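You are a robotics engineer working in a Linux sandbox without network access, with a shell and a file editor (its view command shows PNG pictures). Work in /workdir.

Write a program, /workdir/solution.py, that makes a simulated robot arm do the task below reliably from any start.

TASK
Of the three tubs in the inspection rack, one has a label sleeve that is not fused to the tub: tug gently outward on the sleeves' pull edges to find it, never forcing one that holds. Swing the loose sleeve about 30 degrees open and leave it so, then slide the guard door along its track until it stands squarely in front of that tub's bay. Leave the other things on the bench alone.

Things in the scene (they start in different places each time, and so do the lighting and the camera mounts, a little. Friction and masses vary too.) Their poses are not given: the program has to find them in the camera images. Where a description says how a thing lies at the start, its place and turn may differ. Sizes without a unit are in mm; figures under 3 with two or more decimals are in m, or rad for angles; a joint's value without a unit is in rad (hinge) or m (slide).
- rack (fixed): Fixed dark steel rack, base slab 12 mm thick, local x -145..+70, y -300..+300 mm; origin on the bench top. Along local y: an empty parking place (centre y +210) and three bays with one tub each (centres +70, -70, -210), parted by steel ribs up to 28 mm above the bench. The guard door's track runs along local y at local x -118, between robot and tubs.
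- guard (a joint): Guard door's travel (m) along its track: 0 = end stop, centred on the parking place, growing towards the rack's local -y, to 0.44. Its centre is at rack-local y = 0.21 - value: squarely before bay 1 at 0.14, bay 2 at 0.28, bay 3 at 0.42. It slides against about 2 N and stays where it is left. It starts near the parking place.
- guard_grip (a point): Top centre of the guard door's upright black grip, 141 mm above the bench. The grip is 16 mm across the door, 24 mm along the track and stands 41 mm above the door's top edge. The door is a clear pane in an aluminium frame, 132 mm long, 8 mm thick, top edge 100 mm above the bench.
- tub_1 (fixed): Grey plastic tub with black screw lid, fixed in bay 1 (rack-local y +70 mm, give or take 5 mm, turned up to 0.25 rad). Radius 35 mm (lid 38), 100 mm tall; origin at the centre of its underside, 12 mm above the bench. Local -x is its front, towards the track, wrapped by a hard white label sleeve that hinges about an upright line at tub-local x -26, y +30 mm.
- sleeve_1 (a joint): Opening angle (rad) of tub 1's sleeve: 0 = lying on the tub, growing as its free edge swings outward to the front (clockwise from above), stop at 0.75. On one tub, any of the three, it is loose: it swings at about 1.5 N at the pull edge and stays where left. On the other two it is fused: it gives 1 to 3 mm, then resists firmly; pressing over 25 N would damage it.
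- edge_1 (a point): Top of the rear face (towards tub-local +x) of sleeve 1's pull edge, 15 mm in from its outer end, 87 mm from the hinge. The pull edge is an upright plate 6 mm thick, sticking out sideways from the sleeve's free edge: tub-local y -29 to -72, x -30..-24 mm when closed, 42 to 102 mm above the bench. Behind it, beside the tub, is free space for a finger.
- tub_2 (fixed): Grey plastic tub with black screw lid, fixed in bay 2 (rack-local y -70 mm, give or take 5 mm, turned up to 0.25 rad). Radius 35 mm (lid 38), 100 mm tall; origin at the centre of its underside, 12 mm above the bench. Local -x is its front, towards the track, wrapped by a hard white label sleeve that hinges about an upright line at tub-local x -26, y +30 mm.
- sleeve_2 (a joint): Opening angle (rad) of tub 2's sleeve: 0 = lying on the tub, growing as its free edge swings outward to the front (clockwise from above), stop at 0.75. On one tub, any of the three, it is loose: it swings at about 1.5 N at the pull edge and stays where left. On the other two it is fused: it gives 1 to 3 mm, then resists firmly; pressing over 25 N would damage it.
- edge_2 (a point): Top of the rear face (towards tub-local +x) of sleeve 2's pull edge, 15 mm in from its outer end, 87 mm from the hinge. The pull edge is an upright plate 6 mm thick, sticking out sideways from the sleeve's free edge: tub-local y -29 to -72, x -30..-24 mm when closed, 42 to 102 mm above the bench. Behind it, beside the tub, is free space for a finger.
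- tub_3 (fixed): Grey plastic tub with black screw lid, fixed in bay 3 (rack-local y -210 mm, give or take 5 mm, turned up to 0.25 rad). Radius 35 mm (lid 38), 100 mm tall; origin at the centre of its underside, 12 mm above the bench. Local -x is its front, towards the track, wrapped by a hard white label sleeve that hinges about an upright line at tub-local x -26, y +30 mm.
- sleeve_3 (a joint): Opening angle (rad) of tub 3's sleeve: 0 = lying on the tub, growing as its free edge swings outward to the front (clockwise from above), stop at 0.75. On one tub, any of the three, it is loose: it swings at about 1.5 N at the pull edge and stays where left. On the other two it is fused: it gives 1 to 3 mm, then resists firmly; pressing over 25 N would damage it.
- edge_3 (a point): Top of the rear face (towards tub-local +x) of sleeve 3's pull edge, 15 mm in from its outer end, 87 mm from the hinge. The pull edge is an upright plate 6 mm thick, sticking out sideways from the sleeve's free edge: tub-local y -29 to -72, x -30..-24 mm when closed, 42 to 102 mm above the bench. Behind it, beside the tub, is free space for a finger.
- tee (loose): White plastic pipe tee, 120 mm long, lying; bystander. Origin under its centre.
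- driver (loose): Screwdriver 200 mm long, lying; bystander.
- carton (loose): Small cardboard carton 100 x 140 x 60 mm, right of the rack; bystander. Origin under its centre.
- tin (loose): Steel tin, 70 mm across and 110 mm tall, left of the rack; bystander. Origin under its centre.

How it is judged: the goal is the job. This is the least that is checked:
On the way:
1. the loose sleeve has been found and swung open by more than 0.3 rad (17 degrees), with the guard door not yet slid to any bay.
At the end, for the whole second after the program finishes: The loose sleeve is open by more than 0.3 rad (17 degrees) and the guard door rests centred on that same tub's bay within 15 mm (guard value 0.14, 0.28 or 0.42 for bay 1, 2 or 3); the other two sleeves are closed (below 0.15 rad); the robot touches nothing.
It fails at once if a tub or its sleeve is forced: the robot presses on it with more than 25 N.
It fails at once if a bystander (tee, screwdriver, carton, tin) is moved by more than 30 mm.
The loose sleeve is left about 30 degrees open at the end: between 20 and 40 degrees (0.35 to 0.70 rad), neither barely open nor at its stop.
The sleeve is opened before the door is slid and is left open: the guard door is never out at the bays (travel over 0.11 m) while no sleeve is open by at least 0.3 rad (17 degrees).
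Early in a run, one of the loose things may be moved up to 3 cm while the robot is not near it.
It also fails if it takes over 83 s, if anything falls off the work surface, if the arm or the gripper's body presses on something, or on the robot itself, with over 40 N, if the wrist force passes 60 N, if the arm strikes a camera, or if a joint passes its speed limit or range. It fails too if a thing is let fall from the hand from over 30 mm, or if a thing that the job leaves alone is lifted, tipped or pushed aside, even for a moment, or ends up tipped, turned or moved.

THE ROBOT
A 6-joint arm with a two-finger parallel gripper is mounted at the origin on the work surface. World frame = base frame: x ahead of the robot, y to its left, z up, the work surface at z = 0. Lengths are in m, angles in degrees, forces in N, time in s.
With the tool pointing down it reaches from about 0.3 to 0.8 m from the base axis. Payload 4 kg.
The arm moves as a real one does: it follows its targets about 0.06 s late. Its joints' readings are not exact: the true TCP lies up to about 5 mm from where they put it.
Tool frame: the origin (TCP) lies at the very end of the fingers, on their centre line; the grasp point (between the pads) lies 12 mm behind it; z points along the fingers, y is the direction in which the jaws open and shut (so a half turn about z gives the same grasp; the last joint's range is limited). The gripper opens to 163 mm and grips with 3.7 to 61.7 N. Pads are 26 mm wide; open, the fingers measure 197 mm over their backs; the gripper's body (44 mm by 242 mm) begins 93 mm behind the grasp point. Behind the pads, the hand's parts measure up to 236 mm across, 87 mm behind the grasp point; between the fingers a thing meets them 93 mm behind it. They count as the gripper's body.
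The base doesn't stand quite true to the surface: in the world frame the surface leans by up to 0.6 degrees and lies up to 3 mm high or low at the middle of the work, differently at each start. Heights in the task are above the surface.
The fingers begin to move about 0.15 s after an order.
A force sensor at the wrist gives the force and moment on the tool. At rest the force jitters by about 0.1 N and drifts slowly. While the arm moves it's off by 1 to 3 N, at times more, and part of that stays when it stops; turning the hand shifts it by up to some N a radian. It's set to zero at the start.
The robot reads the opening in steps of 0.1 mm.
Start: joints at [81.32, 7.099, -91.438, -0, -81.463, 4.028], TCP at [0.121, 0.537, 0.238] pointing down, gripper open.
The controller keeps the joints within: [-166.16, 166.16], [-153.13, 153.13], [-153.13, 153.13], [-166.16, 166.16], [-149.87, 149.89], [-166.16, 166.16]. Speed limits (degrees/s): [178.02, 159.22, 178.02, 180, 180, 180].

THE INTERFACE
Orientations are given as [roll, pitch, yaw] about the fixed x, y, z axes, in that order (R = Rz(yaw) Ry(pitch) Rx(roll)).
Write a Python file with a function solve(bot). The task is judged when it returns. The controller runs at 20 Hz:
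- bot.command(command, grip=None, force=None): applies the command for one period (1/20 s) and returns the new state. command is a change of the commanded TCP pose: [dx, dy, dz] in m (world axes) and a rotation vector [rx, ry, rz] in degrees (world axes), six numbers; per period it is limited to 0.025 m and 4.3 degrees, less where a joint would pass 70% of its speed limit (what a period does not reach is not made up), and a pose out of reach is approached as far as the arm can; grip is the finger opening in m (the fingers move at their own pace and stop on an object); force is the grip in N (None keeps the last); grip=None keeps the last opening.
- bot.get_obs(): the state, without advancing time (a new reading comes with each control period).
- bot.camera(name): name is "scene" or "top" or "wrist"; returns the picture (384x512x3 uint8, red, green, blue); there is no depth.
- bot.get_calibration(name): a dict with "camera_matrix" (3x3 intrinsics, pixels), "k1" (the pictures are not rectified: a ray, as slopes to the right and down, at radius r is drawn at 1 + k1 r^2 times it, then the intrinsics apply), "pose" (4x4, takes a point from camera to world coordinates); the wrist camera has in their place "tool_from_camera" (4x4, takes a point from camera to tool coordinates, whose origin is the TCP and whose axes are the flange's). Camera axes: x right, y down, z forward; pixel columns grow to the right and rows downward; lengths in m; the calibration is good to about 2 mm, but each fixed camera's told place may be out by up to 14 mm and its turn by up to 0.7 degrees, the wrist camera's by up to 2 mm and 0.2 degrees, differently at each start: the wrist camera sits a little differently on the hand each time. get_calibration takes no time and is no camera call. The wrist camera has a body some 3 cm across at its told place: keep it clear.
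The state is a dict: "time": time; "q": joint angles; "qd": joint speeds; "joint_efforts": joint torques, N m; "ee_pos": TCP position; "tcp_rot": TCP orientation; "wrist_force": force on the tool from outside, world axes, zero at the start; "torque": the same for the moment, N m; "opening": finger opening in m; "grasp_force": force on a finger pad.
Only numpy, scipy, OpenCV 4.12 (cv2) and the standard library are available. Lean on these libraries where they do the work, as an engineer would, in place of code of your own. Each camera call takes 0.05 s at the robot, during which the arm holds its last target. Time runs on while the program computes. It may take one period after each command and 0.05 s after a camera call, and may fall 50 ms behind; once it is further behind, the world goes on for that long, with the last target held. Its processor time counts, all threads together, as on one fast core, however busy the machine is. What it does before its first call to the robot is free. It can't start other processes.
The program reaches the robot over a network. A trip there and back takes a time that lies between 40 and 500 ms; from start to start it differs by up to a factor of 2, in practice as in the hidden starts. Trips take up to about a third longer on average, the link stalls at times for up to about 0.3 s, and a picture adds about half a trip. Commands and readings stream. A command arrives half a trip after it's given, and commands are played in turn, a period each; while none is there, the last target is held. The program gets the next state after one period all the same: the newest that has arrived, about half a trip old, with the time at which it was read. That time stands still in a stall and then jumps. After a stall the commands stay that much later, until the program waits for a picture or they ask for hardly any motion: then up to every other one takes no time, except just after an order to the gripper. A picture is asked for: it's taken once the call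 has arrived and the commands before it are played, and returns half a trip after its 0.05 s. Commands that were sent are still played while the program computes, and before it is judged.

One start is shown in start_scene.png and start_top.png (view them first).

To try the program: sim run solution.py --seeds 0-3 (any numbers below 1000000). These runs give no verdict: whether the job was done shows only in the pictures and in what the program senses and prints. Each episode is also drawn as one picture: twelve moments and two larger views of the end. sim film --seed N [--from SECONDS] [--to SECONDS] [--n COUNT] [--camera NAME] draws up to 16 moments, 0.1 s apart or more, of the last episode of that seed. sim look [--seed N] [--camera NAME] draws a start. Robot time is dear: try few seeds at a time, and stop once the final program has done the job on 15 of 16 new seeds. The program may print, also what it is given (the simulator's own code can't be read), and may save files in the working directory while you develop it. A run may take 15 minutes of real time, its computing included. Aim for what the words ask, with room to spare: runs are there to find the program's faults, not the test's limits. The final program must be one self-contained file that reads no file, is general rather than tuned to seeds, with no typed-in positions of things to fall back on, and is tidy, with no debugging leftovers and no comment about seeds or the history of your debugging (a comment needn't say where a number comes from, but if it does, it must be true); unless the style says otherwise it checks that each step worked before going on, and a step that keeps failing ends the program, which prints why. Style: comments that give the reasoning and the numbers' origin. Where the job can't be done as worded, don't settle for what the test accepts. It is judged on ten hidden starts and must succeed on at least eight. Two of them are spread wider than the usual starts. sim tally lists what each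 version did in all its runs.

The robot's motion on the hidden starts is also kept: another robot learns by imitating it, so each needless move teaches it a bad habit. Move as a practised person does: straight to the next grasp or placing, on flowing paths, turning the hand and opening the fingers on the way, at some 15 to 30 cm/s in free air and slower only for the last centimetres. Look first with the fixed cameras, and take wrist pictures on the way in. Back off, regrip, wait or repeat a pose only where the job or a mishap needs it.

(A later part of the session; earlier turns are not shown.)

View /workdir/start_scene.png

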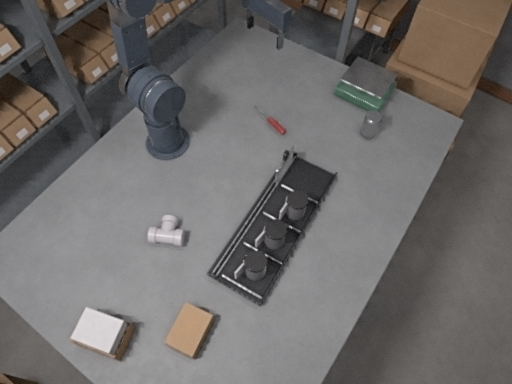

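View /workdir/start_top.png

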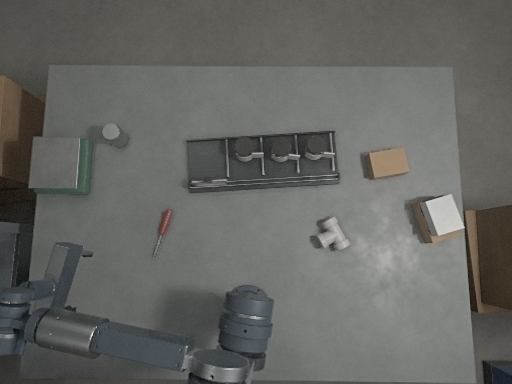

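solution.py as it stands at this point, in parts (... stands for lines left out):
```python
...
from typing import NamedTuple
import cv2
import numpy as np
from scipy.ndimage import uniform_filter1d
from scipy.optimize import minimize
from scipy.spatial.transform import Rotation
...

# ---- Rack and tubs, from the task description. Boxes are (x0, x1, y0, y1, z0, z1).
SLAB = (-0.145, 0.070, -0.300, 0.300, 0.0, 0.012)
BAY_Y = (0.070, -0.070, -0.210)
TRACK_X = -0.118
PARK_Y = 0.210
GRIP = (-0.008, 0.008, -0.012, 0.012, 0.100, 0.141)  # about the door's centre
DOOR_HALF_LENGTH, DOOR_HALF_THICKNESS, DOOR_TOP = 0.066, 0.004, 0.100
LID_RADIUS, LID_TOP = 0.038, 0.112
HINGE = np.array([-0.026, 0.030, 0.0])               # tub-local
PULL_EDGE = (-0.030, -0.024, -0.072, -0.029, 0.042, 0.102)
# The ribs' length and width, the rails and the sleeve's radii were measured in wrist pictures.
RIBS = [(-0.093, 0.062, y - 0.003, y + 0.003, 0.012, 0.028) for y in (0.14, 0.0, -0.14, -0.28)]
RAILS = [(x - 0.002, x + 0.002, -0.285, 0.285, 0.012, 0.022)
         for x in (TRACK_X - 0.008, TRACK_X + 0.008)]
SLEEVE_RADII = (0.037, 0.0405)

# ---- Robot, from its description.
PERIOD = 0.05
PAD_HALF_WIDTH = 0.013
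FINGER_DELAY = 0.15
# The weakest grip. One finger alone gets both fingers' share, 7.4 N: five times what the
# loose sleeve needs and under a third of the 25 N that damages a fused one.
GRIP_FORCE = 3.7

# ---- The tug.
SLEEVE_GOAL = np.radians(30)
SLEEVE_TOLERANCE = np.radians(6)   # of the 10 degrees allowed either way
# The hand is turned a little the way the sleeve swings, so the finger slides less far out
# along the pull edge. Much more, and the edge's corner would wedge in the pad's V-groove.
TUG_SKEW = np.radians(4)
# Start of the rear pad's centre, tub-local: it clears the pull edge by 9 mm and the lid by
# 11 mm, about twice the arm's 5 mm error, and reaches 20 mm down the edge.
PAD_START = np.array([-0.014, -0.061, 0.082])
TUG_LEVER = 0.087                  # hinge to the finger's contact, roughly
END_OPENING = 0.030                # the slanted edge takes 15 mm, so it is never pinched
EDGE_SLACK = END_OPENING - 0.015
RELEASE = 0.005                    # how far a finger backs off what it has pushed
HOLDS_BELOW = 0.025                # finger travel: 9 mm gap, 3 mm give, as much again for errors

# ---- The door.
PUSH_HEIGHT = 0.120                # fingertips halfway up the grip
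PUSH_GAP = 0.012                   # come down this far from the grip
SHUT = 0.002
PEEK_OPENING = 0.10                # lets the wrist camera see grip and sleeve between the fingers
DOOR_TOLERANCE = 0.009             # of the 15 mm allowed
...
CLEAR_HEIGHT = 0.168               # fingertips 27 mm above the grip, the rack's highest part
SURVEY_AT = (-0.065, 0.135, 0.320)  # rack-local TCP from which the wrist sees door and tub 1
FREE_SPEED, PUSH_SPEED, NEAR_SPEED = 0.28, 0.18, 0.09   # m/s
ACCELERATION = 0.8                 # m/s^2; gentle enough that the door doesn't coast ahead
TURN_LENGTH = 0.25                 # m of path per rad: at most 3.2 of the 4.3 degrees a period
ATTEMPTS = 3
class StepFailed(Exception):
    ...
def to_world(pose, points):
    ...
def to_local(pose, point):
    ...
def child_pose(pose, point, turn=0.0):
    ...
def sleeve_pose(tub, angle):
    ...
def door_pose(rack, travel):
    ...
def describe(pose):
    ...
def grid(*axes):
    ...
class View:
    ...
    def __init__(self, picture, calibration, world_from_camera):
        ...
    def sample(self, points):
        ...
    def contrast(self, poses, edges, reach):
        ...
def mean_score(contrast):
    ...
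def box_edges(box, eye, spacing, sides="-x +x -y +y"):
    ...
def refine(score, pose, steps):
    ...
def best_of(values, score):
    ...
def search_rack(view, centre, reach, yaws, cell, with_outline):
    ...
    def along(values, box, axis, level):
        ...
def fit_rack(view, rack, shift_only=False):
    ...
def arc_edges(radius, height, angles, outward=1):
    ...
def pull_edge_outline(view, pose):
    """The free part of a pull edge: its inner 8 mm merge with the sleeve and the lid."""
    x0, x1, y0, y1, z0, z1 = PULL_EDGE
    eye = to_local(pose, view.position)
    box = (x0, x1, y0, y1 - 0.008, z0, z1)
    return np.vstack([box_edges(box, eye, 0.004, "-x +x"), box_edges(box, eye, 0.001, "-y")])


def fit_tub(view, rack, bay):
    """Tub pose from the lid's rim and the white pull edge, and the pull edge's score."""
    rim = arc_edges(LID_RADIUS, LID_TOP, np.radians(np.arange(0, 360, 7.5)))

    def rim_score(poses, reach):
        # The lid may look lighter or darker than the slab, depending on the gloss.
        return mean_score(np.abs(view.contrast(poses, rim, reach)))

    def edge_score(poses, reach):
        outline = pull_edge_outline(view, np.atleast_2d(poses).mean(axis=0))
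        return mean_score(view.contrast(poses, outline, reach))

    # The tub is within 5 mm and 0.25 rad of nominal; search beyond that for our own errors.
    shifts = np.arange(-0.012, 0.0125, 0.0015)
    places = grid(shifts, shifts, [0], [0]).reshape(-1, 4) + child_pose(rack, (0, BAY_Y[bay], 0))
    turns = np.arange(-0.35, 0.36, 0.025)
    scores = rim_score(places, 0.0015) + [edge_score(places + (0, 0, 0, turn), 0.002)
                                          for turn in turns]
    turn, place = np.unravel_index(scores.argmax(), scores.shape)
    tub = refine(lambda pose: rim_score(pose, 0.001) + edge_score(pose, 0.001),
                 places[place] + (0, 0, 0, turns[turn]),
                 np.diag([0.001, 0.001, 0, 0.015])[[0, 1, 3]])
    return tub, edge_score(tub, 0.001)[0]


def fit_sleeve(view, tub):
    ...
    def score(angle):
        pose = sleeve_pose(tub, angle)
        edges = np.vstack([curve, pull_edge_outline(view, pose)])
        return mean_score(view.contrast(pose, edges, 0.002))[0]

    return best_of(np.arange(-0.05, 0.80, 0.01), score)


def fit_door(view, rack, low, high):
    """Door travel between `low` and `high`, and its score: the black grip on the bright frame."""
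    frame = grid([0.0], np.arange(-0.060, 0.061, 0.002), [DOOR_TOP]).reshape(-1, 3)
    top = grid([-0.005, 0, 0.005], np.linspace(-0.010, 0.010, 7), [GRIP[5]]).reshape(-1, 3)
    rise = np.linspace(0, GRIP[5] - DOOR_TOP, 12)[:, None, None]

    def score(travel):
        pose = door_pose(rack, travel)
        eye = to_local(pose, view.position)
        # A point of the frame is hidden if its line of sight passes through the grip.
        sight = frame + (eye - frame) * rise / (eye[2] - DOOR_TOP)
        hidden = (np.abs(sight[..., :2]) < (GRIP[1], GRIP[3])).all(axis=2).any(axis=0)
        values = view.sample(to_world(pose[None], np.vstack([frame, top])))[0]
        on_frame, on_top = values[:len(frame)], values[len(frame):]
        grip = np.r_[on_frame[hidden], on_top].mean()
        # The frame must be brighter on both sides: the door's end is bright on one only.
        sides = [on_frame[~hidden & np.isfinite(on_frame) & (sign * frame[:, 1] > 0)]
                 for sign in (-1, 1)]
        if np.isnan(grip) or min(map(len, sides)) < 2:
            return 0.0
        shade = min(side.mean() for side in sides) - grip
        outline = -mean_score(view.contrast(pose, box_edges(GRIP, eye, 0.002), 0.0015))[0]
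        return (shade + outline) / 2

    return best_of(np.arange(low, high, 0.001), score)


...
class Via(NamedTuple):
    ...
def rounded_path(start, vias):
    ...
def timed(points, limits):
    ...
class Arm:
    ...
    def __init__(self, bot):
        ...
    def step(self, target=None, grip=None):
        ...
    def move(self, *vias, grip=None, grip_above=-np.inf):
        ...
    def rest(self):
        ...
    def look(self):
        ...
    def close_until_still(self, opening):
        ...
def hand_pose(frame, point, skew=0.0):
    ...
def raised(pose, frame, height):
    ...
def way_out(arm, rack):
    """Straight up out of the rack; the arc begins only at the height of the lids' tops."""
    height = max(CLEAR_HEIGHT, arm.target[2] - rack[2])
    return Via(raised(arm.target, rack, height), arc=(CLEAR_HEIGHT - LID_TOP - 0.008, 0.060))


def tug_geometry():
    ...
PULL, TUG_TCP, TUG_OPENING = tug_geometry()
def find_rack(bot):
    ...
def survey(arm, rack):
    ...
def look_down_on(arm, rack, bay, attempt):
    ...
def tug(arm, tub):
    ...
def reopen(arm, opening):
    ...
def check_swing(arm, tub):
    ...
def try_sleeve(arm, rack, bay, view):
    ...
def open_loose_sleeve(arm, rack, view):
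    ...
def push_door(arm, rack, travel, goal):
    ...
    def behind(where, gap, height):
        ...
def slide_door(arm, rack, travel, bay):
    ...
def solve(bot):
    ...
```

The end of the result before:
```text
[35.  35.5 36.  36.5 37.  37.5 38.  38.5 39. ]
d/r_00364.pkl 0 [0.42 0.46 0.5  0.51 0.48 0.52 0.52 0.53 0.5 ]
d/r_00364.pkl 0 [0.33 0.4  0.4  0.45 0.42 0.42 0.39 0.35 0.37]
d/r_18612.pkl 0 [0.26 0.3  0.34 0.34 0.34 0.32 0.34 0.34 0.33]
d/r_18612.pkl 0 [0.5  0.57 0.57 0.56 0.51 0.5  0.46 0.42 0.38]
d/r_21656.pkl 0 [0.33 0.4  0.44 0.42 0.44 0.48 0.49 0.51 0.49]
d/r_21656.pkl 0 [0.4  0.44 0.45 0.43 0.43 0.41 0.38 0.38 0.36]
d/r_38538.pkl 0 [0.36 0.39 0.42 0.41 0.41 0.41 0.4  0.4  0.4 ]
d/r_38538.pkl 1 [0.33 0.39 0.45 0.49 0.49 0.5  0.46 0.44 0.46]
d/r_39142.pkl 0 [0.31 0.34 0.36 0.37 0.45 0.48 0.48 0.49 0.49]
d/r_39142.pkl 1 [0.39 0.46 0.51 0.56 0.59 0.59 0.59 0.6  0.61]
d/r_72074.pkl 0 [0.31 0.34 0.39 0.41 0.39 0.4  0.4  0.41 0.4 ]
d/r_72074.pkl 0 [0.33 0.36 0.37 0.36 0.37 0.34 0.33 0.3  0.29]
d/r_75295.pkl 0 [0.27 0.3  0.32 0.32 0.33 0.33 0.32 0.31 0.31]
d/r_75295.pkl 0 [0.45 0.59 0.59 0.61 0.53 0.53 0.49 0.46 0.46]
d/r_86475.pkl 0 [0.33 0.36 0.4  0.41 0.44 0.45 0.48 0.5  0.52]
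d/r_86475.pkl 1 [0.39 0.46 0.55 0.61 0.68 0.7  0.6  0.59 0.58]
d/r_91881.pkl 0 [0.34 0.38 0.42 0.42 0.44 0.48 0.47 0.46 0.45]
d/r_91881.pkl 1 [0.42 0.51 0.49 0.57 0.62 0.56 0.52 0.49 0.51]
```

```bash
cd /workdir; cat > edit.py <<'E'
s=open('solution.py').read()
def between(s,a,b,new): 
    i=s.index(a); j=s.index(b,i) if b else len(s); return s[:i]+new+s[j:]
s=between(s,'def fit_tub','def fit_door','''def lid_score(view, poses):
    """How well a smooth disc with a sharp rim is seen where the lid's flat top should be.

    Only the size of the contrast counts: with the gloss, the lid may look lighter or darker
    than the slab. The smoothness keeps the fit off the knurls and the sleeve just outside.
    """
    angles = np.radians(np.arange(0, 360, 7.5))
    rim, inside = (mean_score(np.abs(view.contrast(poses, arc_edges(r, LID_TOP, angles), 0.001)))
                   for r in (LID_FLAT_RADIUS, LID_FLAT_RADIUS - 0.0025))
    return rim - inside


def nearby(pose, reach, step):
    """Poses on a level square grid about `pose`."""
    shifts = np.arange(-reach, reach + step / 2, step)
    return grid(shifts, shifts, [0], [0]).reshape(-1, 4) + pose


def fit_tub(view, rack, bay):
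    """Tub pose from the lid and the white pull edge, and the pull edge's score."""
    def edge_score(poses, reach):
        outline = pull_edge_outline(view, np.atleast_2d(poses).mean(axis=0))
        return mean_score(view.contrast(poses, outline, reach))

    # The tub is within 5 mm and 0.25 rad of nominal; search beyond that for our own errors.
    places = nearby(child_pose(rack, (0, BAY_Y[bay], 0)), 0.012, 0.0012)
    turns = np.arange(-0.35, 0.36, 0.025)
    scores = lid_score(view, places) + [edge_score(places + (0, 0, 0, turn), 0.0015)
                                        for turn in turns]
    turn, place = np.unravel_index(scores.argmax(), scores.shape)
    tub = refine(lambda pose: lid_score(view, pose) + edge_score(pose, 0.001),
                 places[place] + (0, 0, 0, turns[turn]),
                 np.diag([0.001, 0.001, 0, 0.015])[[0, 1, 3]])
    return tub, edge_score(tub, 0.001)[0]


def fit_sleeve(view, tub):
    """Opening angle of a located tub's sleeve, and its score.

    The sleeve's curved top counts too, as the pull edge may lie in the fingers' shadow.
    The tub may shift by 4 mm in the fit: the arm's errors differ from pose to pose.
    """
    front = np.radians(np.arange(150, 220, 6))
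    curve = np.vstack([arc_edges(radius, PULL_EDGE[5], front, outward)
                       for radius, outward in zip(SLEEVE_RADII, (-1, 1))])
    shifts = nearby(np.zeros(4), 0.004, 0.001)
    lids = lid_score(view, tub + shifts)

    def score(angle):
        pose = sleeve_pose(tub, angle)
        edges = np.vstack([curve, pull_edge_outline(view, pose)])
        return (mean_score(view.contrast(pose + shifts, edges, 0.0012)) + lids).max() - lids.max()

    return best_of(np.radians(np.arange(-3, 46)), score)


''')
s=s.replace("LID_RADIUS, LID_TOP = 0.038, 0.112","LID_TOP = 0.112").replace("SLEEVE_RADII = (0.037, 0.0405)","SLEEVE_RADII = (0.037, 0.0405)\nLID_FLAT_RADIUS = 0.0365").replace("# The ribs' length and width, the rails and the sleeve's radii were measured in wrist pictures.","# Measured in wrist pictures: the ribs' length and width, the rails, and the radii below.")
open('solution.py','w').write(s)
E
python3 edit.py; cat > m6.py <<'E'
from solution import *
import pickle,glob,time
np.set_printoptions(precision=1,suppress=True,linewidth=220)
def tool(o):
    T=np.eye(4); T[:3,:3]=Rotation.from_euler('xyz',o['tcp_rot'],degrees=True).as_matrix(); T[:3,3]=o['ee_pos']; return T
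def rk(p,v):
    r,_=search_rack(View(p[0],p[1],p[1]['pose']),(.58,0),.3,np.radians(np.arange(-50,51,2)),.004,True)
    r,_=search_rack(v,r,.06,r[3]+np.radians(np.arange(-5,6)),.0025,False); return fit_rack(v,r)
for f in sorted(glob.glob('d/p1*')):
    D=pickle.load(open(f,'rb')); V=[View(im,c,tool(o)@c['tool_from_camera']) for c,im,o in D['w']]; r=rk(D['top'][::-1],V[0])
    for b,ks in ((0,(0,1,2)),(1,(0,3))):
        print(b,*[(lambda t:str(np.r_[to_local(r,t[0][:3])[:2]*1e3,np.degrees(t[0][3]),t[1]*100]))(fit_tub(V[k],r,b)) for k in ks])
for f in sorted(glob.glob('d/r_*')):
    log,pics=pickle.load(open(f,'rb')); W=[p for p in pics if p[0]=='wrist']; V=[View(im,c,tool(o)@c['tool_from_camera']) for n,im,c,o,_ in W]; r=rk(pics[0][1:3],V[0])
    k=[i for i,p in enumerate(W) if p[3]['opening']<.05][0]; tub,s=fit_tub(V[k-1],r,k-1); t=time.process_time()
    print(f,k,np.r_[tub[:3]*1e3,np.degrees(tub[3]),s*100],*[np.array(fit_sleeve(v,tub))*[57.3,100] for v in V[k-1:]],round(time.process_time()-t,2))
E
OMP_NUM_THREADS=1 python3 m6.py
```

```text
0 [-6.  70.1 -6.3 91.9] [-4.  69.4 -7.9 94.3] [-4.9 70.2 -6.9 96.2]
1 [  0.1 -71.7   5.   91. ] [  2.6 -73.6   2.2  97.3]
0 [  5.   75.4 -17.   56.4] [  6.7  75.1 -17.2  58.9] [  6.1  75.2 -18.2  63.1]
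1 [  1.2 -65.6 -38.4  73.3] [  1.1 -64.5 -38.4  74.5]
0 [-0.8 69.  -2.  71.3] [ 0.8 69.7 -2.4 69.3] [-0.4 70.6 -2.1 66.9]
1 [  1.6 -74.4   2.6  57.3] [  1.  -72.4   2.2  57.4]
0 [  1.5  72.4 -16.2  82.4] [  3.4  70.8 -17.4  91.6] [  1.4  71.2 -16.4  95.2]
1 [ -1.6 -69.3 -14.8  70.4] [ -3.8 -68.9 -13.2  95.5]
d/r_00364.pkl 1 [561.1 -72.9   0.  -16.8  72.6] [ 0. 67.] [30.  66.1] [29.  50.5] [29.  48.8] 0.09
d/r_18612.pkl 1 [583.7 106.8  -0.2   9.5  91.4] [ 0.  42.5] [28.  64.7] [28.  40.9] 0.07
d/r_21656.pkl 1 [698.6  31.8  -2.8 -21.2  91.2] [-2.  67.6] [30.  69.8] [27.  54.3] 0.07
d/r_38538.pkl 3 [ 585.4 -120.8   -0.3  -12.5   70.3] [ 0.  76.2] [32.  64.4] [31.  45.6] [31.  40.1] 0.09
d/r_39142.pkl 2 [ 561.2 -180.4   -2.     2.8   95.5] [ 0.  91.1] [31.  83.6] [31.  58.8] [31.  62.7] 0.09
d/r_72074.pkl 1 [627.9 180.7  -2.9  -2.5  57.3] [ 0.  54.5] [30.  81.8] [28.  48.4] [29.  51.7] 0.09
d/r_75295.pkl 1 [584.9 -13.3  -0.9  14.   77.1] [ 0.  51.5] [30.  56.3] [27.  79.8] [26. 56.] 0.08
d/r_86475.pkl 3 [ 649.8 -143.    -2.9    0.4   91.5] [ 0.  94.1] [31. 62.] [31.  55.4] [31.  58.2] 0.09
d/r_91881.pkl 3 [ 593.1 -251.3   -0.4  -10.7   57.9] [ 0.  58.2] [32.  62.2] [29. 42.] 0.08
```

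```bash
cd /workdir; python3 - <<'E'
s=open('solution.py').read()
s=s.replace('''END_OPENING = 0.030                # the slanted edge takes 15 mm, so it is never pinched
EDGE_SLACK = END_OPENING - 0.015''','''END_OPENING = 0.030                # the slanted edge takes about 10 mm, so it is never pinched
EDGE_SLACK = END_OPENING - 0.010''')
s=s.replace("DOOR_HALF_LENGTH, DOOR_HALF_THICKNESS, DOOR_TOP = 0.066, 0.004, 0.100","DOOR_TOP = 0.100")
s=s.replace("    frame = grid([0.0], np.arange(-0.060","    # The middle line of the frame's top edge (132 mm long) and the inside of the grip's top.\n    frame = grid([0.0], np.arange(-0.060")
s=s.replace("the arc begins only at the height of the lids' tops.","the arc begins 8 mm above the lids.")
s=s.replace("# One finger alone","# One finger alone").replace("The weakest grip. One finger alone gets both fingers' share, 7.4 N: five times what the\n# loose","The weakest grip. One finger alone was measured to press with twice it, 7.4 N: five times what the\n# loose")
s=s.replace("""# The weakest grip. One finger alone was measured to press with twice it, 7.4 N: five times what the
# loose sleeve needs and under a third of the 25 N that damages a fused one.""","""# The weakest grip. The wrist sensor shows that one finger alone presses with twice this:
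# five times what the loose sleeve needs, under a third of the 25 N that damages a fused one.""")
open('solution.py','w').write(s)
E
cat solution.py; awk 'length>100' solution.py; python3 -m pyflakes solution.py
```

```text
"""Find the loose label sleeve, swing it 30 degrees open, slide the guard door to its bay.

The tug is made by the gripper, not by the arm. With up to half a second of network
delay the arm could not be stopped in time on a sleeve that holds, whereas the gripper
limits its own force without any delay. So the open jaws are lowered over a pull edge,
one finger just behind it and the other far in front, and are closed weakly. A fused
sleeve stalls the rear finger after a few millimetres; the loose one is carried along,
and the stroke is sized to end at 30 degrees.

The door is pushed by its grip with shut fingers. Unlike a grasp, this cannot load the
track sideways, and the door ends wherever the fingers stop.

Lengths are in m and angles in rad. A "pose" is (x, y, z, yaw) in the world, with z the
height of the bench there, so that local heights are heights above the bench.
"""
from typing import NamedTuple

import cv2
import numpy as np
from scipy.ndimage import uniform_filter1d
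from scipy.optimize import minimize
from scipy.spatial.transform import Rotation

cv2.setNumThreads(1)  # all threads' processor time is charged, so more threads gain nothing

# ---- Rack and tubs, from the task description. Boxes are (x0, x1, y0, y1, z0, z1).
SLAB = (-0.145, 0.070, -0.300, 0.300, 0.0, 0.012)
BAY_Y = (0.070, -0.070, -0.210)
TRACK_X = -0.118
PARK_Y = 0.210
GRIP = (-0.008, 0.008, -0.012, 0.012, 0.100, 0.141)  # about the door's centre
DOOR_TOP = 0.100
LID_TOP = 0.112
HINGE = np.array([-0.026, 0.030, 0.0])               # tub-local
PULL_EDGE = (-0.030, -0.024, -0.072, -0.029, 0.042, 0.102)
# Measured in wrist pictures: the ribs' length and width, the rails, and the radii below.
RIBS = [(-0.093, 0.062, y - 0.003, y + 0.003, 0.012, 0.028) for y in (0.14, 0.0, -0.14, -0.28)]
RAILS = [(x - 0.002, x + 0.002, -0.285, 0.285, 0.012, 0.022)
         for x in (TRACK_X - 0.008, TRACK_X + 0.008)]
SLEEVE_RADII = (0.037, 0.0405)
LID_FLAT_RADIUS = 0.0365

# ---- Robot, from its description.
PERIOD = 0.05
PAD_HALF_WIDTH = 0.013
FINGER_DELAY = 0.15
# The weakest grip. The wrist sensor shows that one finger alone presses with twice this:
# five times what the loose sleeve needs, under a third of the 25 N that damages a fused one.
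GRIP_FORCE = 3.7

# ---- The tug.
SLEEVE_GOAL = np.radians(30)
SLEEVE_TOLERANCE = np.radians(6)   # of the 10 degrees allowed either way
# The hand is turned a little the way the sleeve swings, so the finger slides less far out
# along the pull edge. Much more, and the edge's corner would wedge in the pad's V-groove.
TUG_SKEW = np.radians(4)
# Start of the rear pad's centre, tub-local: it clears the pull edge by 9 mm and the lid by
# 11 mm, about twice the arm's 5 mm error, and reaches 20 mm down the edge.
PAD_START = np.array([-0.014, -0.061, 0.082])
TUG_LEVER = 0.087                  # hinge to the finger's contact, roughly
END_OPENING = 0.030                # the slanted edge takes about 10 mm, so it is never pinched
EDGE_SLACK = END_OPENING - 0.010
RELEASE = 0.005                    # how far a finger backs off what it has pushed
HOLDS_BELOW = 0.025                # finger travel: 9 mm gap, 3 mm give, as much again for errors

# ---- The door.
PUSH_HEIGHT = 0.120                # fingertips halfway up the grip
PUSH_GAP = 0.012                   # come down this far from the grip
SHUT = 0.002
PEEK_OPENING = 0.10                # lets the wrist camera see grip and sleeve between the fingers
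DOOR_TOLERANCE = 0.009             # of the 15 mm allowed

# ---- Motion.
CLEAR_HEIGHT = 0.168               # fingertips 27 mm above the grip, the rack's highest part
SURVEY_AT = (-0.065, 0.135, 0.320)  # rack-local TCP from which the wrist sees door and tub 1
FREE_SPEED, PUSH_SPEED, NEAR_SPEED = 0.28, 0.18, 0.09   # m/s
ACCELERATION = 0.8                 # m/s^2; gentle enough that the door doesn't coast ahead
TURN_LENGTH = 0.25                 # m of path per rad: at most 3.2 of the 4.3 degrees a period
ATTEMPTS = 3


class StepFailed(Exception):
    """A step did not work and the job cannot go on."""


# ======================================================================== geometry

def to_world(pose, points):
    """Points (M, 3) or (3,) of the frame at `pose`; poses (N, 4) give (N, M, 3)."""
    pose, points = np.asarray(pose, float), np.asarray(points, float)
    x, y, z, yaw = pose.T[..., None] if pose.ndim == 2 else pose
    px, py, pz = np.moveaxis(points, -1, 0)
    c, s = np.cos(yaw), np.sin(yaw)
    return np.stack([x + c * px - s * py, y + s * px + c * py, z + pz], axis=-1)


def to_local(pose, point):
    return to_world((0, 0, 0, -pose[3]), point - pose[:3])


def child_pose(pose, point, turn=0.0):
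    return np.append(to_world(pose, point), pose[3] + turn)


def sleeve_pose(tub, angle):
    """The tub's frame carried along by its sleeve, which opens clockwise about the hinge."""
    return child_pose(child_pose(tub, HINGE, -angle), -HINGE)


def door_pose(rack, travel):
    return child_pose(rack, (TRACK_X, PARK_Y - travel, 0.0))


def describe(pose):
    x, y, z = 1000 * pose[:3]
    return f"({x:.0f}, {y:.0f}, {z:.0f}) mm, {np.degrees(pose[3]):.1f} degrees"


def grid(*axes):
    return np.stack(np.meshgrid(*axes, indexing="ij"), axis=-1)


# ======================================================================== vision

class View:
    """A picture in log brightness, so that contrasts don't depend on the light level."""

    def __init__(self, picture, calibration, world_from_camera):
        grey = cv2.cvtColor(picture, cv2.COLOR_RGB2GRAY).astype(np.float32)
        self.image = np.log(cv2.GaussianBlur(grey, (0, 0), 0.8) + 10)
        self.matrix = np.asarray(calibration["camera_matrix"])
        self.k1 = calibration["k1"]
        self.axes, self.position = world_from_camera[:3, :3], world_from_camera[:3, 3]

    def sample(self, points):
        """Log brightness at world points (N, M, 3); NaN outside the picture."""
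        x, y, z = np.moveaxis((points - self.position) @ self.axes, -1, 0).astype(np.float32)
        x, y = x / z, y / z
        stretch = 1 + self.k1 * (x * x + y * y)
        (fx, _, cx), (_, fy, cy) = self.matrix[:2]
        u, v = np.float32(fx * stretch * x + cx), np.float32(fy * stretch * y + cy)
        return cv2.remap(self.image, u, v, cv2.INTER_LINEAR, borderValue=np.nan)

    def contrast(self, poses, edges, reach):
        """How much brighter it is `reach` inside each edge point than outside, per pose.

        Saturating at about 30 % keeps a few glints from outvoting a long faint edge.
        """
        poses, points, normals = np.atleast_2d(poses), edges[:, :3], edges[:, 3:]
        inside = self.sample(to_world(poses, points - reach * normals))
        outside = self.sample(to_world(poses, points + reach * normals))
        return np.tanh((inside - outside) / 0.3)


def mean_score(contrast):
    """Mean over the edge points; those outside the picture count as no evidence."""
    return np.nan_to_num(contrast).mean(axis=1)


def box_edges(box, eye, spacing, sides="-x +x -y +y"):
    """Rows of (point, outward normal) along the visible level edges of a box.

    These are the top edge of each side, and the bottom edge of those that face the eye.
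    """
    rows = []
    for side in sides.split():
        axis, end = "xy".index(side[1]), "-+".index(side[0])
        sign, level = 2 * end - 1, box[2 * axis + end]
        low, high = box[2 - 2 * axis:4 - 2 * axis]
        count = max(3, round((high - low) / spacing))
        for z in (box[5], box[4]) if sign * (eye[axis] - level) > 0 else (box[5],):
            edge = np.zeros((count, 6))
            edge[:, 1 - axis] = low + (np.arange(count) + 0.5) / count * (high - low)
            edge[:, [axis, 2, 3 + axis]] = level, z, sign
            rows.append(edge)
    return np.vstack(rows)


def refine(score, pose, steps):
    """Climb to the nearest maximum of score(pose) along the given steps (K, 4)."""
    count = len(steps)
    fit = minimize(lambda u: -score(pose + u @ steps)[0], np.zeros(count), method="Nelder-Mead",
                   options=dict(initial_simplex=np.eye(count + 1, count, -1),
                                xatol=0.1, fatol=1e-3, maxfev=150))
    return pose + fit.x @ steps


def best_of(values, score):
    scores = [score(value) for value in values]
    return values[np.argmax(scores)], max(scores)


def search_rack(view, centre, reach, yaws, cell, with_outline):
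    """Best rack pose within `reach` of `centre`, and its score (0 to 1).

    For each yaw the picture is laid flat and square to the rack. Ribs and rails are then
    bright lines along the axes and the slab's outline is a step down from the bench, so
    each is scored at every place at once by a running mean.
    """
    span = round(reach / cell)
    half = span + round(0.32 / cell)               # room for the rack's half length
    ticks = np.arange(-half, half + 1) * cell
    flat = view.sample(grid(ticks, ticks, [0.025])[:, :, 0] + (centre[0], centre[1], 0))
    gap = 2                                        # cells from a line to its surroundings

    def along(values, box, axis, level):
        """Mean of `values` over the box's line across `axis`, for each rack origin."""
        low, high = box[2 - 2 * axis:4 - 2 * axis]
        length = round((high - low) / cell)
        means = cv2.blur(values, (length, 1) if axis == 0 else (1, length))
        middle = (level, (low + high) / 2) if axis == 0 else ((low + high) / 2, level)
        i, j = (half - span + round(m / cell) for m in middle)
        return means[i:i + 2 * span + 1, j:j + 2 * span + 1]

    best_score, best_pose = -1.0, None
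    for yaw in yaws:
        turn = cv2.getRotationMatrix2D((half, half), -np.degrees(yaw), 1.0)
        image = cv2.warpAffine(flat, turn, flat.shape, borderValue=np.nan)
        terms = []
        for axis, bars in enumerate((RAILS, RIBS)):
            before, after = np.roll(image, gap, axis), np.roll(image, -gap, axis)
            ridge = np.fmin(np.fmax((image - np.maximum(before, after)) / 0.3, 0), 1)
            terms += [along(ridge, bar, axis, (bar[2 * axis] + bar[2 * axis + 1]) / 2)
                      for bar in bars]
            if with_outline:
                step = cv2.patchNaNs(np.clip((after - before) / 0.3, -1, 1), 0)
                terms += [-along(step, SLAB, axis, SLAB[2 * axis]),
                          along(step, SLAB, axis, SLAB[2 * axis + 1])]
        scores = sum(terms) / len(terms)
        _, score, _, (j, i) = cv2.minMaxLoc(scores)
        if score > best_score:
            offset = ((i - span) * cell, (j - span) * cell, 0)
            best_score, best_pose = score, child_pose((*centre[:2], 0, yaw), offset)
    return best_pose, best_score


def fit_rack(view, rack, shift_only=False):
    """Rack pose refined on the ribs and rails in a wrist picture.

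    A close-up shows too little of the rack to tell its height and yaw: use `shift_only`.
    """
    steps = np.diag([0.002, 0.002, 0.003, 0.005])[:2 if shift_only else 4]
    eye = to_local(rack, view.position)
    edges = np.vstack([box_edges(rib, eye, 0.008) for rib in RIBS]
                      + [box_edges(rail, eye, 0.015, "-x +x") for rail in RAILS])
    edges = edges[np.isfinite(view.contrast(rack, edges, 0.006)[0])]
    for reach in (0.0025, 0.0012):
        rack = refine(lambda pose: mean_score(view.contrast(pose, edges, reach)), rack, steps)
    return rack


def arc_edges(radius, height, angles, outward=1):
    """Rows of (point, normal) on a level circle about the tub's axis."""
    radial = np.c_[np.cos(angles), np.sin(angles), np.zeros_like(angles)]
    return np.c_[radius * radial + (0, 0, height), outward * radial]


def pull_edge_outline(view, pose):
    """The free part of a pull edge: its inner 8 mm merge with the sleeve and the lid."""
    x0, x1, y0, y1, z0, z1 = PULL_EDGE
    eye = to_local(pose, view.position)
    box = (x0, x1, y0, y1 - 0.008, z0, z1)
    return np.vstack([box_edges(box, eye, 0.004, "-x +x"), box_edges(box, eye, 0.001, "-y")])


def lid_score(view, poses):
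    """How well a smooth disc with a sharp rim is seen where the lid's flat top should be.

    Only the size of the contrast counts: with the gloss, the lid may look lighter or darker
    than the slab. The smoothness keeps the fit off the knurls and the sleeve just outside.
    """
    angles = np.radians(np.arange(0, 360, 7.5))
    rim, inside = (mean_score(np.abs(view.contrast(poses, arc_edges(r, LID_TOP, angles), 0.001)))
                   for r in (LID_FLAT_RADIUS, LID_FLAT_RADIUS - 0.0025))
    return rim - inside


def nearby(pose, reach, step):
    """Poses on a level square grid about `pose`."""
    shifts = np.arange(-reach, reach + step / 2, step)
    return grid(shifts, shifts, [0], [0]).reshape(-1, 4) + pose


def fit_tub(view, rack, bay):
    """Tub pose from the lid and the white pull edge, and the pull edge's score."""
    def edge_score(poses, reach):
        outline = pull_edge_outline(view, np.atleast_2d(poses).mean(axis=0))
        return mean_score(view.contrast(poses, outline, reach))

    # The tub is within 5 mm and 0.25 rad of nominal; search beyond that for our own errors.
    places = nearby(child_pose(rack, (0, BAY_Y[bay], 0)), 0.012, 0.0012)
    turns = np.arange(-0.35, 0.36, 0.025)
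    scores = lid_score(view, places) + [edge_score(places + (0, 0, 0, turn), 0.0015)
                                        for turn in turns]
    turn, place = np.unravel_index(scores.argmax(), scores.shape)
    tub = refine(lambda pose: lid_score(view, pose) + edge_score(pose, 0.001),
                 places[place] + (0, 0, 0, turns[turn]),
                 np.diag([0.001, 0.001, 0, 0.015])[[0, 1, 3]])
    return tub, edge_score(tub, 0.001)[0]


def fit_sleeve(view, tub):
    """Opening angle of a located tub's sleeve, and its score.

    The sleeve's curved top counts too, as the pull edge may lie in the fingers' shadow.
    The tub may shift by 4 mm in the fit: the arm's errors differ from pose to pose.
    """
    front = np.radians(np.arange(150, 220, 6))
    curve = np.vstack([arc_edges(radius, PULL_EDGE[5], front, outward)
                       for radius, outward in zip(SLEEVE_RADII, (-1, 1))])
    shifts = nearby(np.zeros(4), 0.004, 0.001)
    lids = lid_score(view, tub + shifts)

    def score(angle):
        pose = sleeve_pose(tub, angle)
        edges = np.vstack([curve, pull_edge_outline(view, pose)])
        return (mean_score(view.contrast(pose + shifts, edges, 0.0012)) + lids).max() - lids.max()

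    return best_of(np.radians(np.arange(-3, 46)), score)


def fit_door(view, rack, low, high):
    """Door travel between `low` and `high`, and its score: the black grip on the bright frame."""
    # The middle line of the frame's top edge (132 mm long) and the inside of the grip's top.
    frame = grid([0.0], np.arange(-0.060, 0.061, 0.002), [DOOR_TOP]).reshape(-1, 3)
    top = grid([-0.005, 0, 0.005], np.linspace(-0.010, 0.010, 7), [GRIP[5]]).reshape(-1, 3)
    rise = np.linspace(0, GRIP[5] - DOOR_TOP, 12)[:, None, None]

    def score(travel):
        pose = door_pose(rack, travel)
        eye = to_local(pose, view.position)
        # A point of the frame is hidden if its line of sight passes through the grip.
        sight = frame + (eye - frame) * rise / (eye[2] - DOOR_TOP)
        hidden = (np.abs(sight[..., :2]) < (GRIP[1], GRIP[3])).all(axis=2).any(axis=0)
        values = view.sample(to_world(pose[None], np.vstack([frame, top])))[0]
        on_frame, on_top = values[:len(frame)], values[len(frame):]
        grip = np.r_[on_frame[hidden], on_top].mean()
        # The frame must be brighter on both sides: the door's end is bright on one only.
        sides = [on_frame[~hidden & np.isfinite(on_frame) & (sign * frame[:, 1] > 0)]
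                 for sign in (-1, 1)]
        if np.isnan(grip) or min(map(len, sides)) < 2:
            return 0.0
        shade = min(side.mean() for side in sides) - grip
        outline = -mean_score(view.contrast(pose, box_edges(GRIP, eye, 0.002), 0.0015))[0]
        return (shade + outline) / 2

    return best_of(np.arange(low, high, 0.001), score)


# ======================================================================== motion

class Via(NamedTuple):
    """A pose on a path, the speed up to it, and how far before and after it the arc reaches."""
    pose: np.ndarray
    speed: float = FREE_SPEED
    arc: tuple = (0.005, 0.005)


def rounded_path(start, vias):
    """Dense points along a polyline with its corners cut by arcs, and their speed limits."""
    t = np.linspace(0, 1, 40, endpoint=False)[:, None]
    points, limits = [], []
    for (corner, speed, arc), following in zip(vias, vias[1:]):
        entry, leave = (corner + (end - corner) * min(0.95, r / np.linalg.norm(end - corner))
                        for end, r in zip((start, following.pose), arc))
        points += [start + t * (entry - start),
                   (1 - t) ** 2 * entry + 2 * t * (1 - t) * corner + t ** 2 * leave]
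        limits += [speed] * (2 * len(t))
        start = leave
    points += [start + t * (vias[-1].pose - start), vias[-1].pose]
    return np.vstack(points), np.array(limits + [vias[-1].speed] * (len(t) + 1))


def timed(points, limits):
    """One point per period, from rest to rest, within the speed limits and ACCELERATION."""
    chords = np.diff(points, axis=0)
    lengths = np.linalg.norm(chords, axis=1)
    bend = np.linalg.norm(np.diff(chords / lengths[:, None], axis=0), axis=1)
    curvature = bend / (0.5 * (lengths[1:] + lengths[:-1])) + 1e-9
    squared = np.r_[0, np.minimum(limits[1:-1] ** 2, 1.5 * ACCELERATION / curvature), 0]
    # v^2 may change by at most 2 a s: one pass for speeding up, one for braking.
    ramp = 2 * ACCELERATION * np.r_[0, np.cumsum(lengths)]
    squared = np.minimum.accumulate(squared - ramp) + ramp
    squared = np.minimum.accumulate((squared + ramp)[::-1])[::-1] - ramp
    speeds = np.sqrt(np.maximum(squared, 0))
    times = np.r_[0, np.cumsum(2 * lengths / (speeds[1:] + speeds[:-1]))]
    ticks = np.arange(0, times[-1] + 2 * PERIOD, PERIOD)
    samples = np.column_stack([np.interp(ticks, times, column) for column in points.T])
    return uniform_filter1d(samples, 3, axis=0, mode="nearest")   # softens the jerk


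class Arm:
    """Streams TCP poses. The hand always points down; its yaw is that of the tool's x axis."""

    def __init__(self, bot):
        self.bot = bot
        self.state = bot.get_obs()
        self.target = np.append(self.state["ee_pos"], np.radians(self.state["tcp_rot"][2]))

    def step(self, target=None, grip=None):
        target = self.target if target is None else target
        dx, dy, dz, turn = target - self.target
        self.state = self.bot.command([dx, dy, dz, 0, 0, np.degrees(turn)],
                                      grip=grip, force=GRIP_FORCE)
        self.target = target

    def move(self, *vias, grip=None, grip_above=-np.inf):
        """Flow through `vias`, ordering `grip` once the fingertips are above `grip_above`."""
        scale = np.array([1, 1, 1, TURN_LENGTH])
        previous = [self.target] + [via.pose for via in vias]
        vias = [via._replace(pose=via.pose * scale) for via, before in zip(vias, previous)
                if np.linalg.norm(via.pose - before) > 1e-4]
        if not vias:
            return
        for target in timed(*rounded_path(self.target * scale, vias)) / scale:
            if target[2] > grip_above:
                self.step(target, grip)
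                grip = None
            else:
                self.step(target)

    def rest(self):
        """Hold still until the readings show the arm at its target."""
        for _ in range(round(2.0 / PERIOD)):
            if np.linalg.norm(self.state["ee_pos"] - self.target[:3]) < 0.004:
                return
            self.step()
        raise StepFailed(f"the arm does not reach {self.target[:3].round(3)}")

    def look(self):
        """A wrist picture with the arm at rest, so that its late readings still apply."""
        self.step()    # the arm follows its targets a period late
        picture = self.bot.camera("wrist")
        self.state = self.bot.get_obs()
        self.rest()
        tool = np.eye(4)
        tool[:3, :3] = Rotation.from_euler("xyz", self.state["tcp_rot"], degrees=True).as_matrix()
        tool[:3, 3] = self.state["ee_pos"]
        calibration = self.bot.get_calibration("wrist")
        return View(picture, calibration, tool @ calibration["tool_from_camera"])

    def close_until_still(self, opening):
        """Close the jaws towards `opening`; returns where they arrive or stall."""
        start = mark = self.state
        self.step(grip=opening)
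        for _ in range(round(6.0 / PERIOD)):
            self.step()
            now = self.state
            if now["opening"] < opening + 0.002:
                break
            # Judged by the readings' own clock, which stands still when the link stalls.
            started = start["opening"] - now["opening"] > 0.002
            if not started or mark["opening"] - now["opening"] > 0.0006:
                mark = now
            elif now["time"] - mark["time"] > 0.14:
                break
        return self.state["opening"]


# ======================================================================== the job

def hand_pose(frame, point, skew=0.0):
    """TCP pose with the jaws along the frame's x axis and the wrist camera on its +y side."""
    return child_pose(frame, point, np.pi / 2 - skew)


def raised(pose, frame, height):
    """`pose` moved straight up or down to `height` above the bench."""
    return np.array([pose[0], pose[1], frame[2] + height, pose[3]])


def way_out(arm, rack):
    """Straight up out of the rack; the arc begins 8 mm above the lids."""
    height = max(CLEAR_HEIGHT, arm.target[2] - rack[2])
    return Via(raised(arm.target, rack, height), arc=(CLEAR_HEIGHT - LID_TOP - 0.008, 0.060))


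def tug_geometry():
    """Tub-local pull direction, TCP and starting opening for a stroke to SLEEVE_GOAL.

    It is the rear pad's lip nearer the hinge that bears on the pull edge's rear face.
    """
    pull = np.array([-np.cos(TUG_SKEW), np.sin(TUG_SKEW), 0])
    lip = PAD_START + PAD_HALF_WIDTH * np.array([np.sin(TUG_SKEW), np.cos(TUG_SKEW), 0])
    normal = np.array([np.cos(SLEEVE_GOAL), -np.sin(SLEEVE_GOAL), 0])
    stroke = ((lip - HINGE) @ normal - (PULL_EDGE[1] - HINGE[0])) / -(pull @ normal)
    opening = END_OPENING + 2 * stroke
    return pull, PAD_START + pull * opening / 2, opening


PULL, TUG_TCP, TUG_OPENING = tug_geometry()


def find_rack(bot):
    """Rough rack pose (within about 3 cm) from the fixed cameras, wherever the arm can work."""
    best_rack, best_score = None, 0.3
    for name in ("top", "scene"):
        calibration = bot.get_calibration(name)
        view = View(bot.camera(name), calibration, np.asarray(calibration["pose"]))
        rack, score = search_rack(view, (0.58, 0.0), 0.30, np.radians(np.arange(-50, 51, 2)),
                                  cell=0.004, with_outline=True)
        if score > best_score:
            best_rack, best_score = rack, score
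        if best_score > 0.5:       # the second camera is only needed when the slab glares
            break
    if best_rack is None:
        raise StepFailed("the rack is not found in the fixed cameras' pictures")
    return best_rack


def survey(arm, rack):
    """One wrist picture on the way to tub 1: returns exact rack pose, door travel and view."""
    for attempt in range(ATTEMPTS):
        # A repeat looks from a little higher, which takes in more and moves any glare.
        at = np.add(SURVEY_AT, (0, 0, 0.025 * attempt))
        arm.move(Via(hand_pose(rack, at)), grip=TUG_OPENING)
        view = arm.look()
        found, score = search_rack(view, rack, 0.06, rack[3] + np.radians(np.arange(-5, 6)),
                                   cell=0.0025, with_outline=False)
        if score < 0.2:
            continue
        rack = fit_rack(view, found)
        travel, door_score = fit_door(view, rack, -0.005, 0.11)
        print(f"rack at {describe(rack)} (score {score:.2f}), "
              f"door travel {1000 * travel:.0f} mm (score {door_score:.2f})")
        if door_score > 0.2:
            return rack, travel, view
    raise StepFailed("the rack and its door are not recognised in the wrist picture")


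def look_down_on(arm, rack, bay, attempt):
    """Arc over to the bay's nominal tugging place and take a picture from just above it."""
    # A little to the rear, the rear finger hides no pull edge, however the tub is turned.
    # A repeat shifts further, for a different view.
    nominal = child_pose(rack, (0.006 + 0.010 * attempt, BAY_Y[bay], 0))
    hover = raised(hand_pose(nominal, TUG_TCP, TUG_SKEW), rack, CLEAR_HEIGHT)
    arm.move(way_out(arm, rack), Via(hover))
    return arm.look()


def tug(arm, tub):
    """Lower the jaws over the pull edge and close them weakly; returns the finger travel."""
    down = hand_pose(tub, TUG_TCP, TUG_SKEW)
    # The hand is lined up 8 mm above the lids and slows only for the last 2 cm.
    arm.move(Via(raised(down, tub, LID_TOP + 0.028), arc=(0.15, 0.020)),
             Via(raised(down, tub, PULL_EDGE[5])), Via(down, NEAR_SPEED))
    return (TUG_OPENING - arm.close_until_still(END_OPENING)) / 2


def reopen(arm, opening):
    """Open the jaws and wait out their delay, so that nothing rubs when the arm moves."""
    arm.step(grip=opening)
    for _ in range(round(FINGER_DELAY / PERIOD) - 1):
        arm.step()


def check_swing(arm, tub):
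    """After a full stroke: whether the sleeve came along. If so, it is left at its goal."""
    arm.step(grip=END_OPENING + 2 * RELEASE)       # lets go while the picture is taken
    for _ in range(ATTEMPTS):
        angle, score = fit_sleeve(arm.look(), tub)
        print(f"  it is {np.degrees(angle):.0f} degrees open (score {score:.2f})")
        if score < 0.25:
            continue
        if angle < 0.1:
            return False
        error = SLEEVE_GOAL - angle
        if abs(error) < SLEEVE_TOLERANCE:
            return True
        # This sleeve is known to be loose, so the arm may nudge it, with either finger.
        shift = error * TUG_LEVER + (RELEASE if error > 0 else -RELEASE - EDGE_SLACK)
        start, way = arm.target, child_pose((0, 0, 0, tub[3]), PULL) * (1, 1, 0, 0)
        arm.move(Via(start + shift * way, NEAR_SPEED))
        arm.move(Via(start + error * TUG_LEVER * way, NEAR_SPEED))
    raise StepFailed("the loose sleeve is not seen to be about 30 degrees open")


def try_sleeve(arm, rack, bay, view):
    """Tug at one sleeve. Returns the tub's pose if it has swung open, None if it holds."""
    for attempt in range(ATTEMPTS):
        tub, score = fit_tub(view or look_down_on(arm, rack, bay, attempt), rack, bay)
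        view = None
        print(f"tub {bay + 1} at {describe(tub)} (score {score:.2f})")
        if score < 0.35:
            continue
        travel = tug(arm, tub)
        print(f"  the finger went {1000 * travel:.0f} mm")
        # The jaws also close if they miss the edge, so a long stroke is checked by eye.
        if travel > HOLDS_BELOW and check_swing(arm, tub):
            return tub
        reopen(arm, TUG_OPENING)
        if 0.002 < travel <= HOLDS_BELOW:
            print("  it holds")
            return None
    raise StepFailed(f"the pull edge of sleeve {bay + 1} could not be found and tugged")


def open_loose_sleeve(arm, rack, view):
    """Try the sleeves in the order the arm comes to them; returns the loose one's bay and tub."""
    for bay in range(len(BAY_Y)):
        tub = try_sleeve(arm, rack, bay, view if bay == 0 else None)
        if tub is not None:
            return bay, tub
    raise StepFailed("all three sleeves hold")


def push_door(arm, rack, travel, goal):
    """In one sweep, come down behind the grip and push it from `travel` to `goal`; lift off."""
    side = np.sign(goal - travel)

    def behind(where, gap, height):
        along = side * (GRIP[3] + PAD_HALF_WIDTH + gap)
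        return hand_pose(door_pose(rack, where), (0, along, height))

    arm.move(way_out(arm, rack),
             Via(behind(travel, PUSH_GAP, CLEAR_HEIGHT), arc=(0.025, 0.025)),
             Via(behind(travel, PUSH_GAP, PUSH_HEIGHT), arc=(0.012, 0.010)),
             Via(behind(travel, -0.004, PUSH_HEIGHT), NEAR_SPEED),
             Via(behind(goal, 0, PUSH_HEIGHT), PUSH_SPEED),
             grip=SHUT, grip_above=rack[2] + LID_TOP)
    arm.move(Via(behind(goal, RELEASE, PUSH_HEIGHT), arc=(RELEASE, 0.015)),
             Via(behind(goal, RELEASE, CLEAR_HEIGHT + 0.015)), grip=PEEK_OPENING)


def slide_door(arm, rack, travel, bay):
    """Bring the door squarely before the bay; returns the picture that shows it there."""
    goal = PARK_Y - BAY_Y[bay]
    for _ in range(ATTEMPTS):
        push_door(arm, rack, travel, goal)
        view = arm.look()
        rack = fit_rack(view, rack, shift_only=True)
        travel, score = fit_door(view, rack, goal - 0.06, goal + 0.04)
        print(f"door travel {1000 * travel:.0f} mm for {1000 * goal:.0f} (score {score:.2f})")
        if score < 0.15:
            raise StepFailed("the door is not seen near its bay after the push")
        if abs(travel - goal) < DOOR_TOLERANCE:
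            return view
    raise StepFailed("the door does not come to rest before its bay")


def solve(bot):
    try:
        rack = find_rack(bot)
        arm = Arm(bot)
        rack, travel, view = survey(arm, rack)
        bay, tub = open_loose_sleeve(arm, rack, view)
        view = slide_door(arm, rack, travel, bay)
        angle, _ = fit_sleeve(view, tub)
        print(f"finished: door before bay {bay + 1}, sleeve {np.degrees(angle):.0f} degrees open")
    except StepFailed as reason:
        print(f"stopped: {reason}")
```

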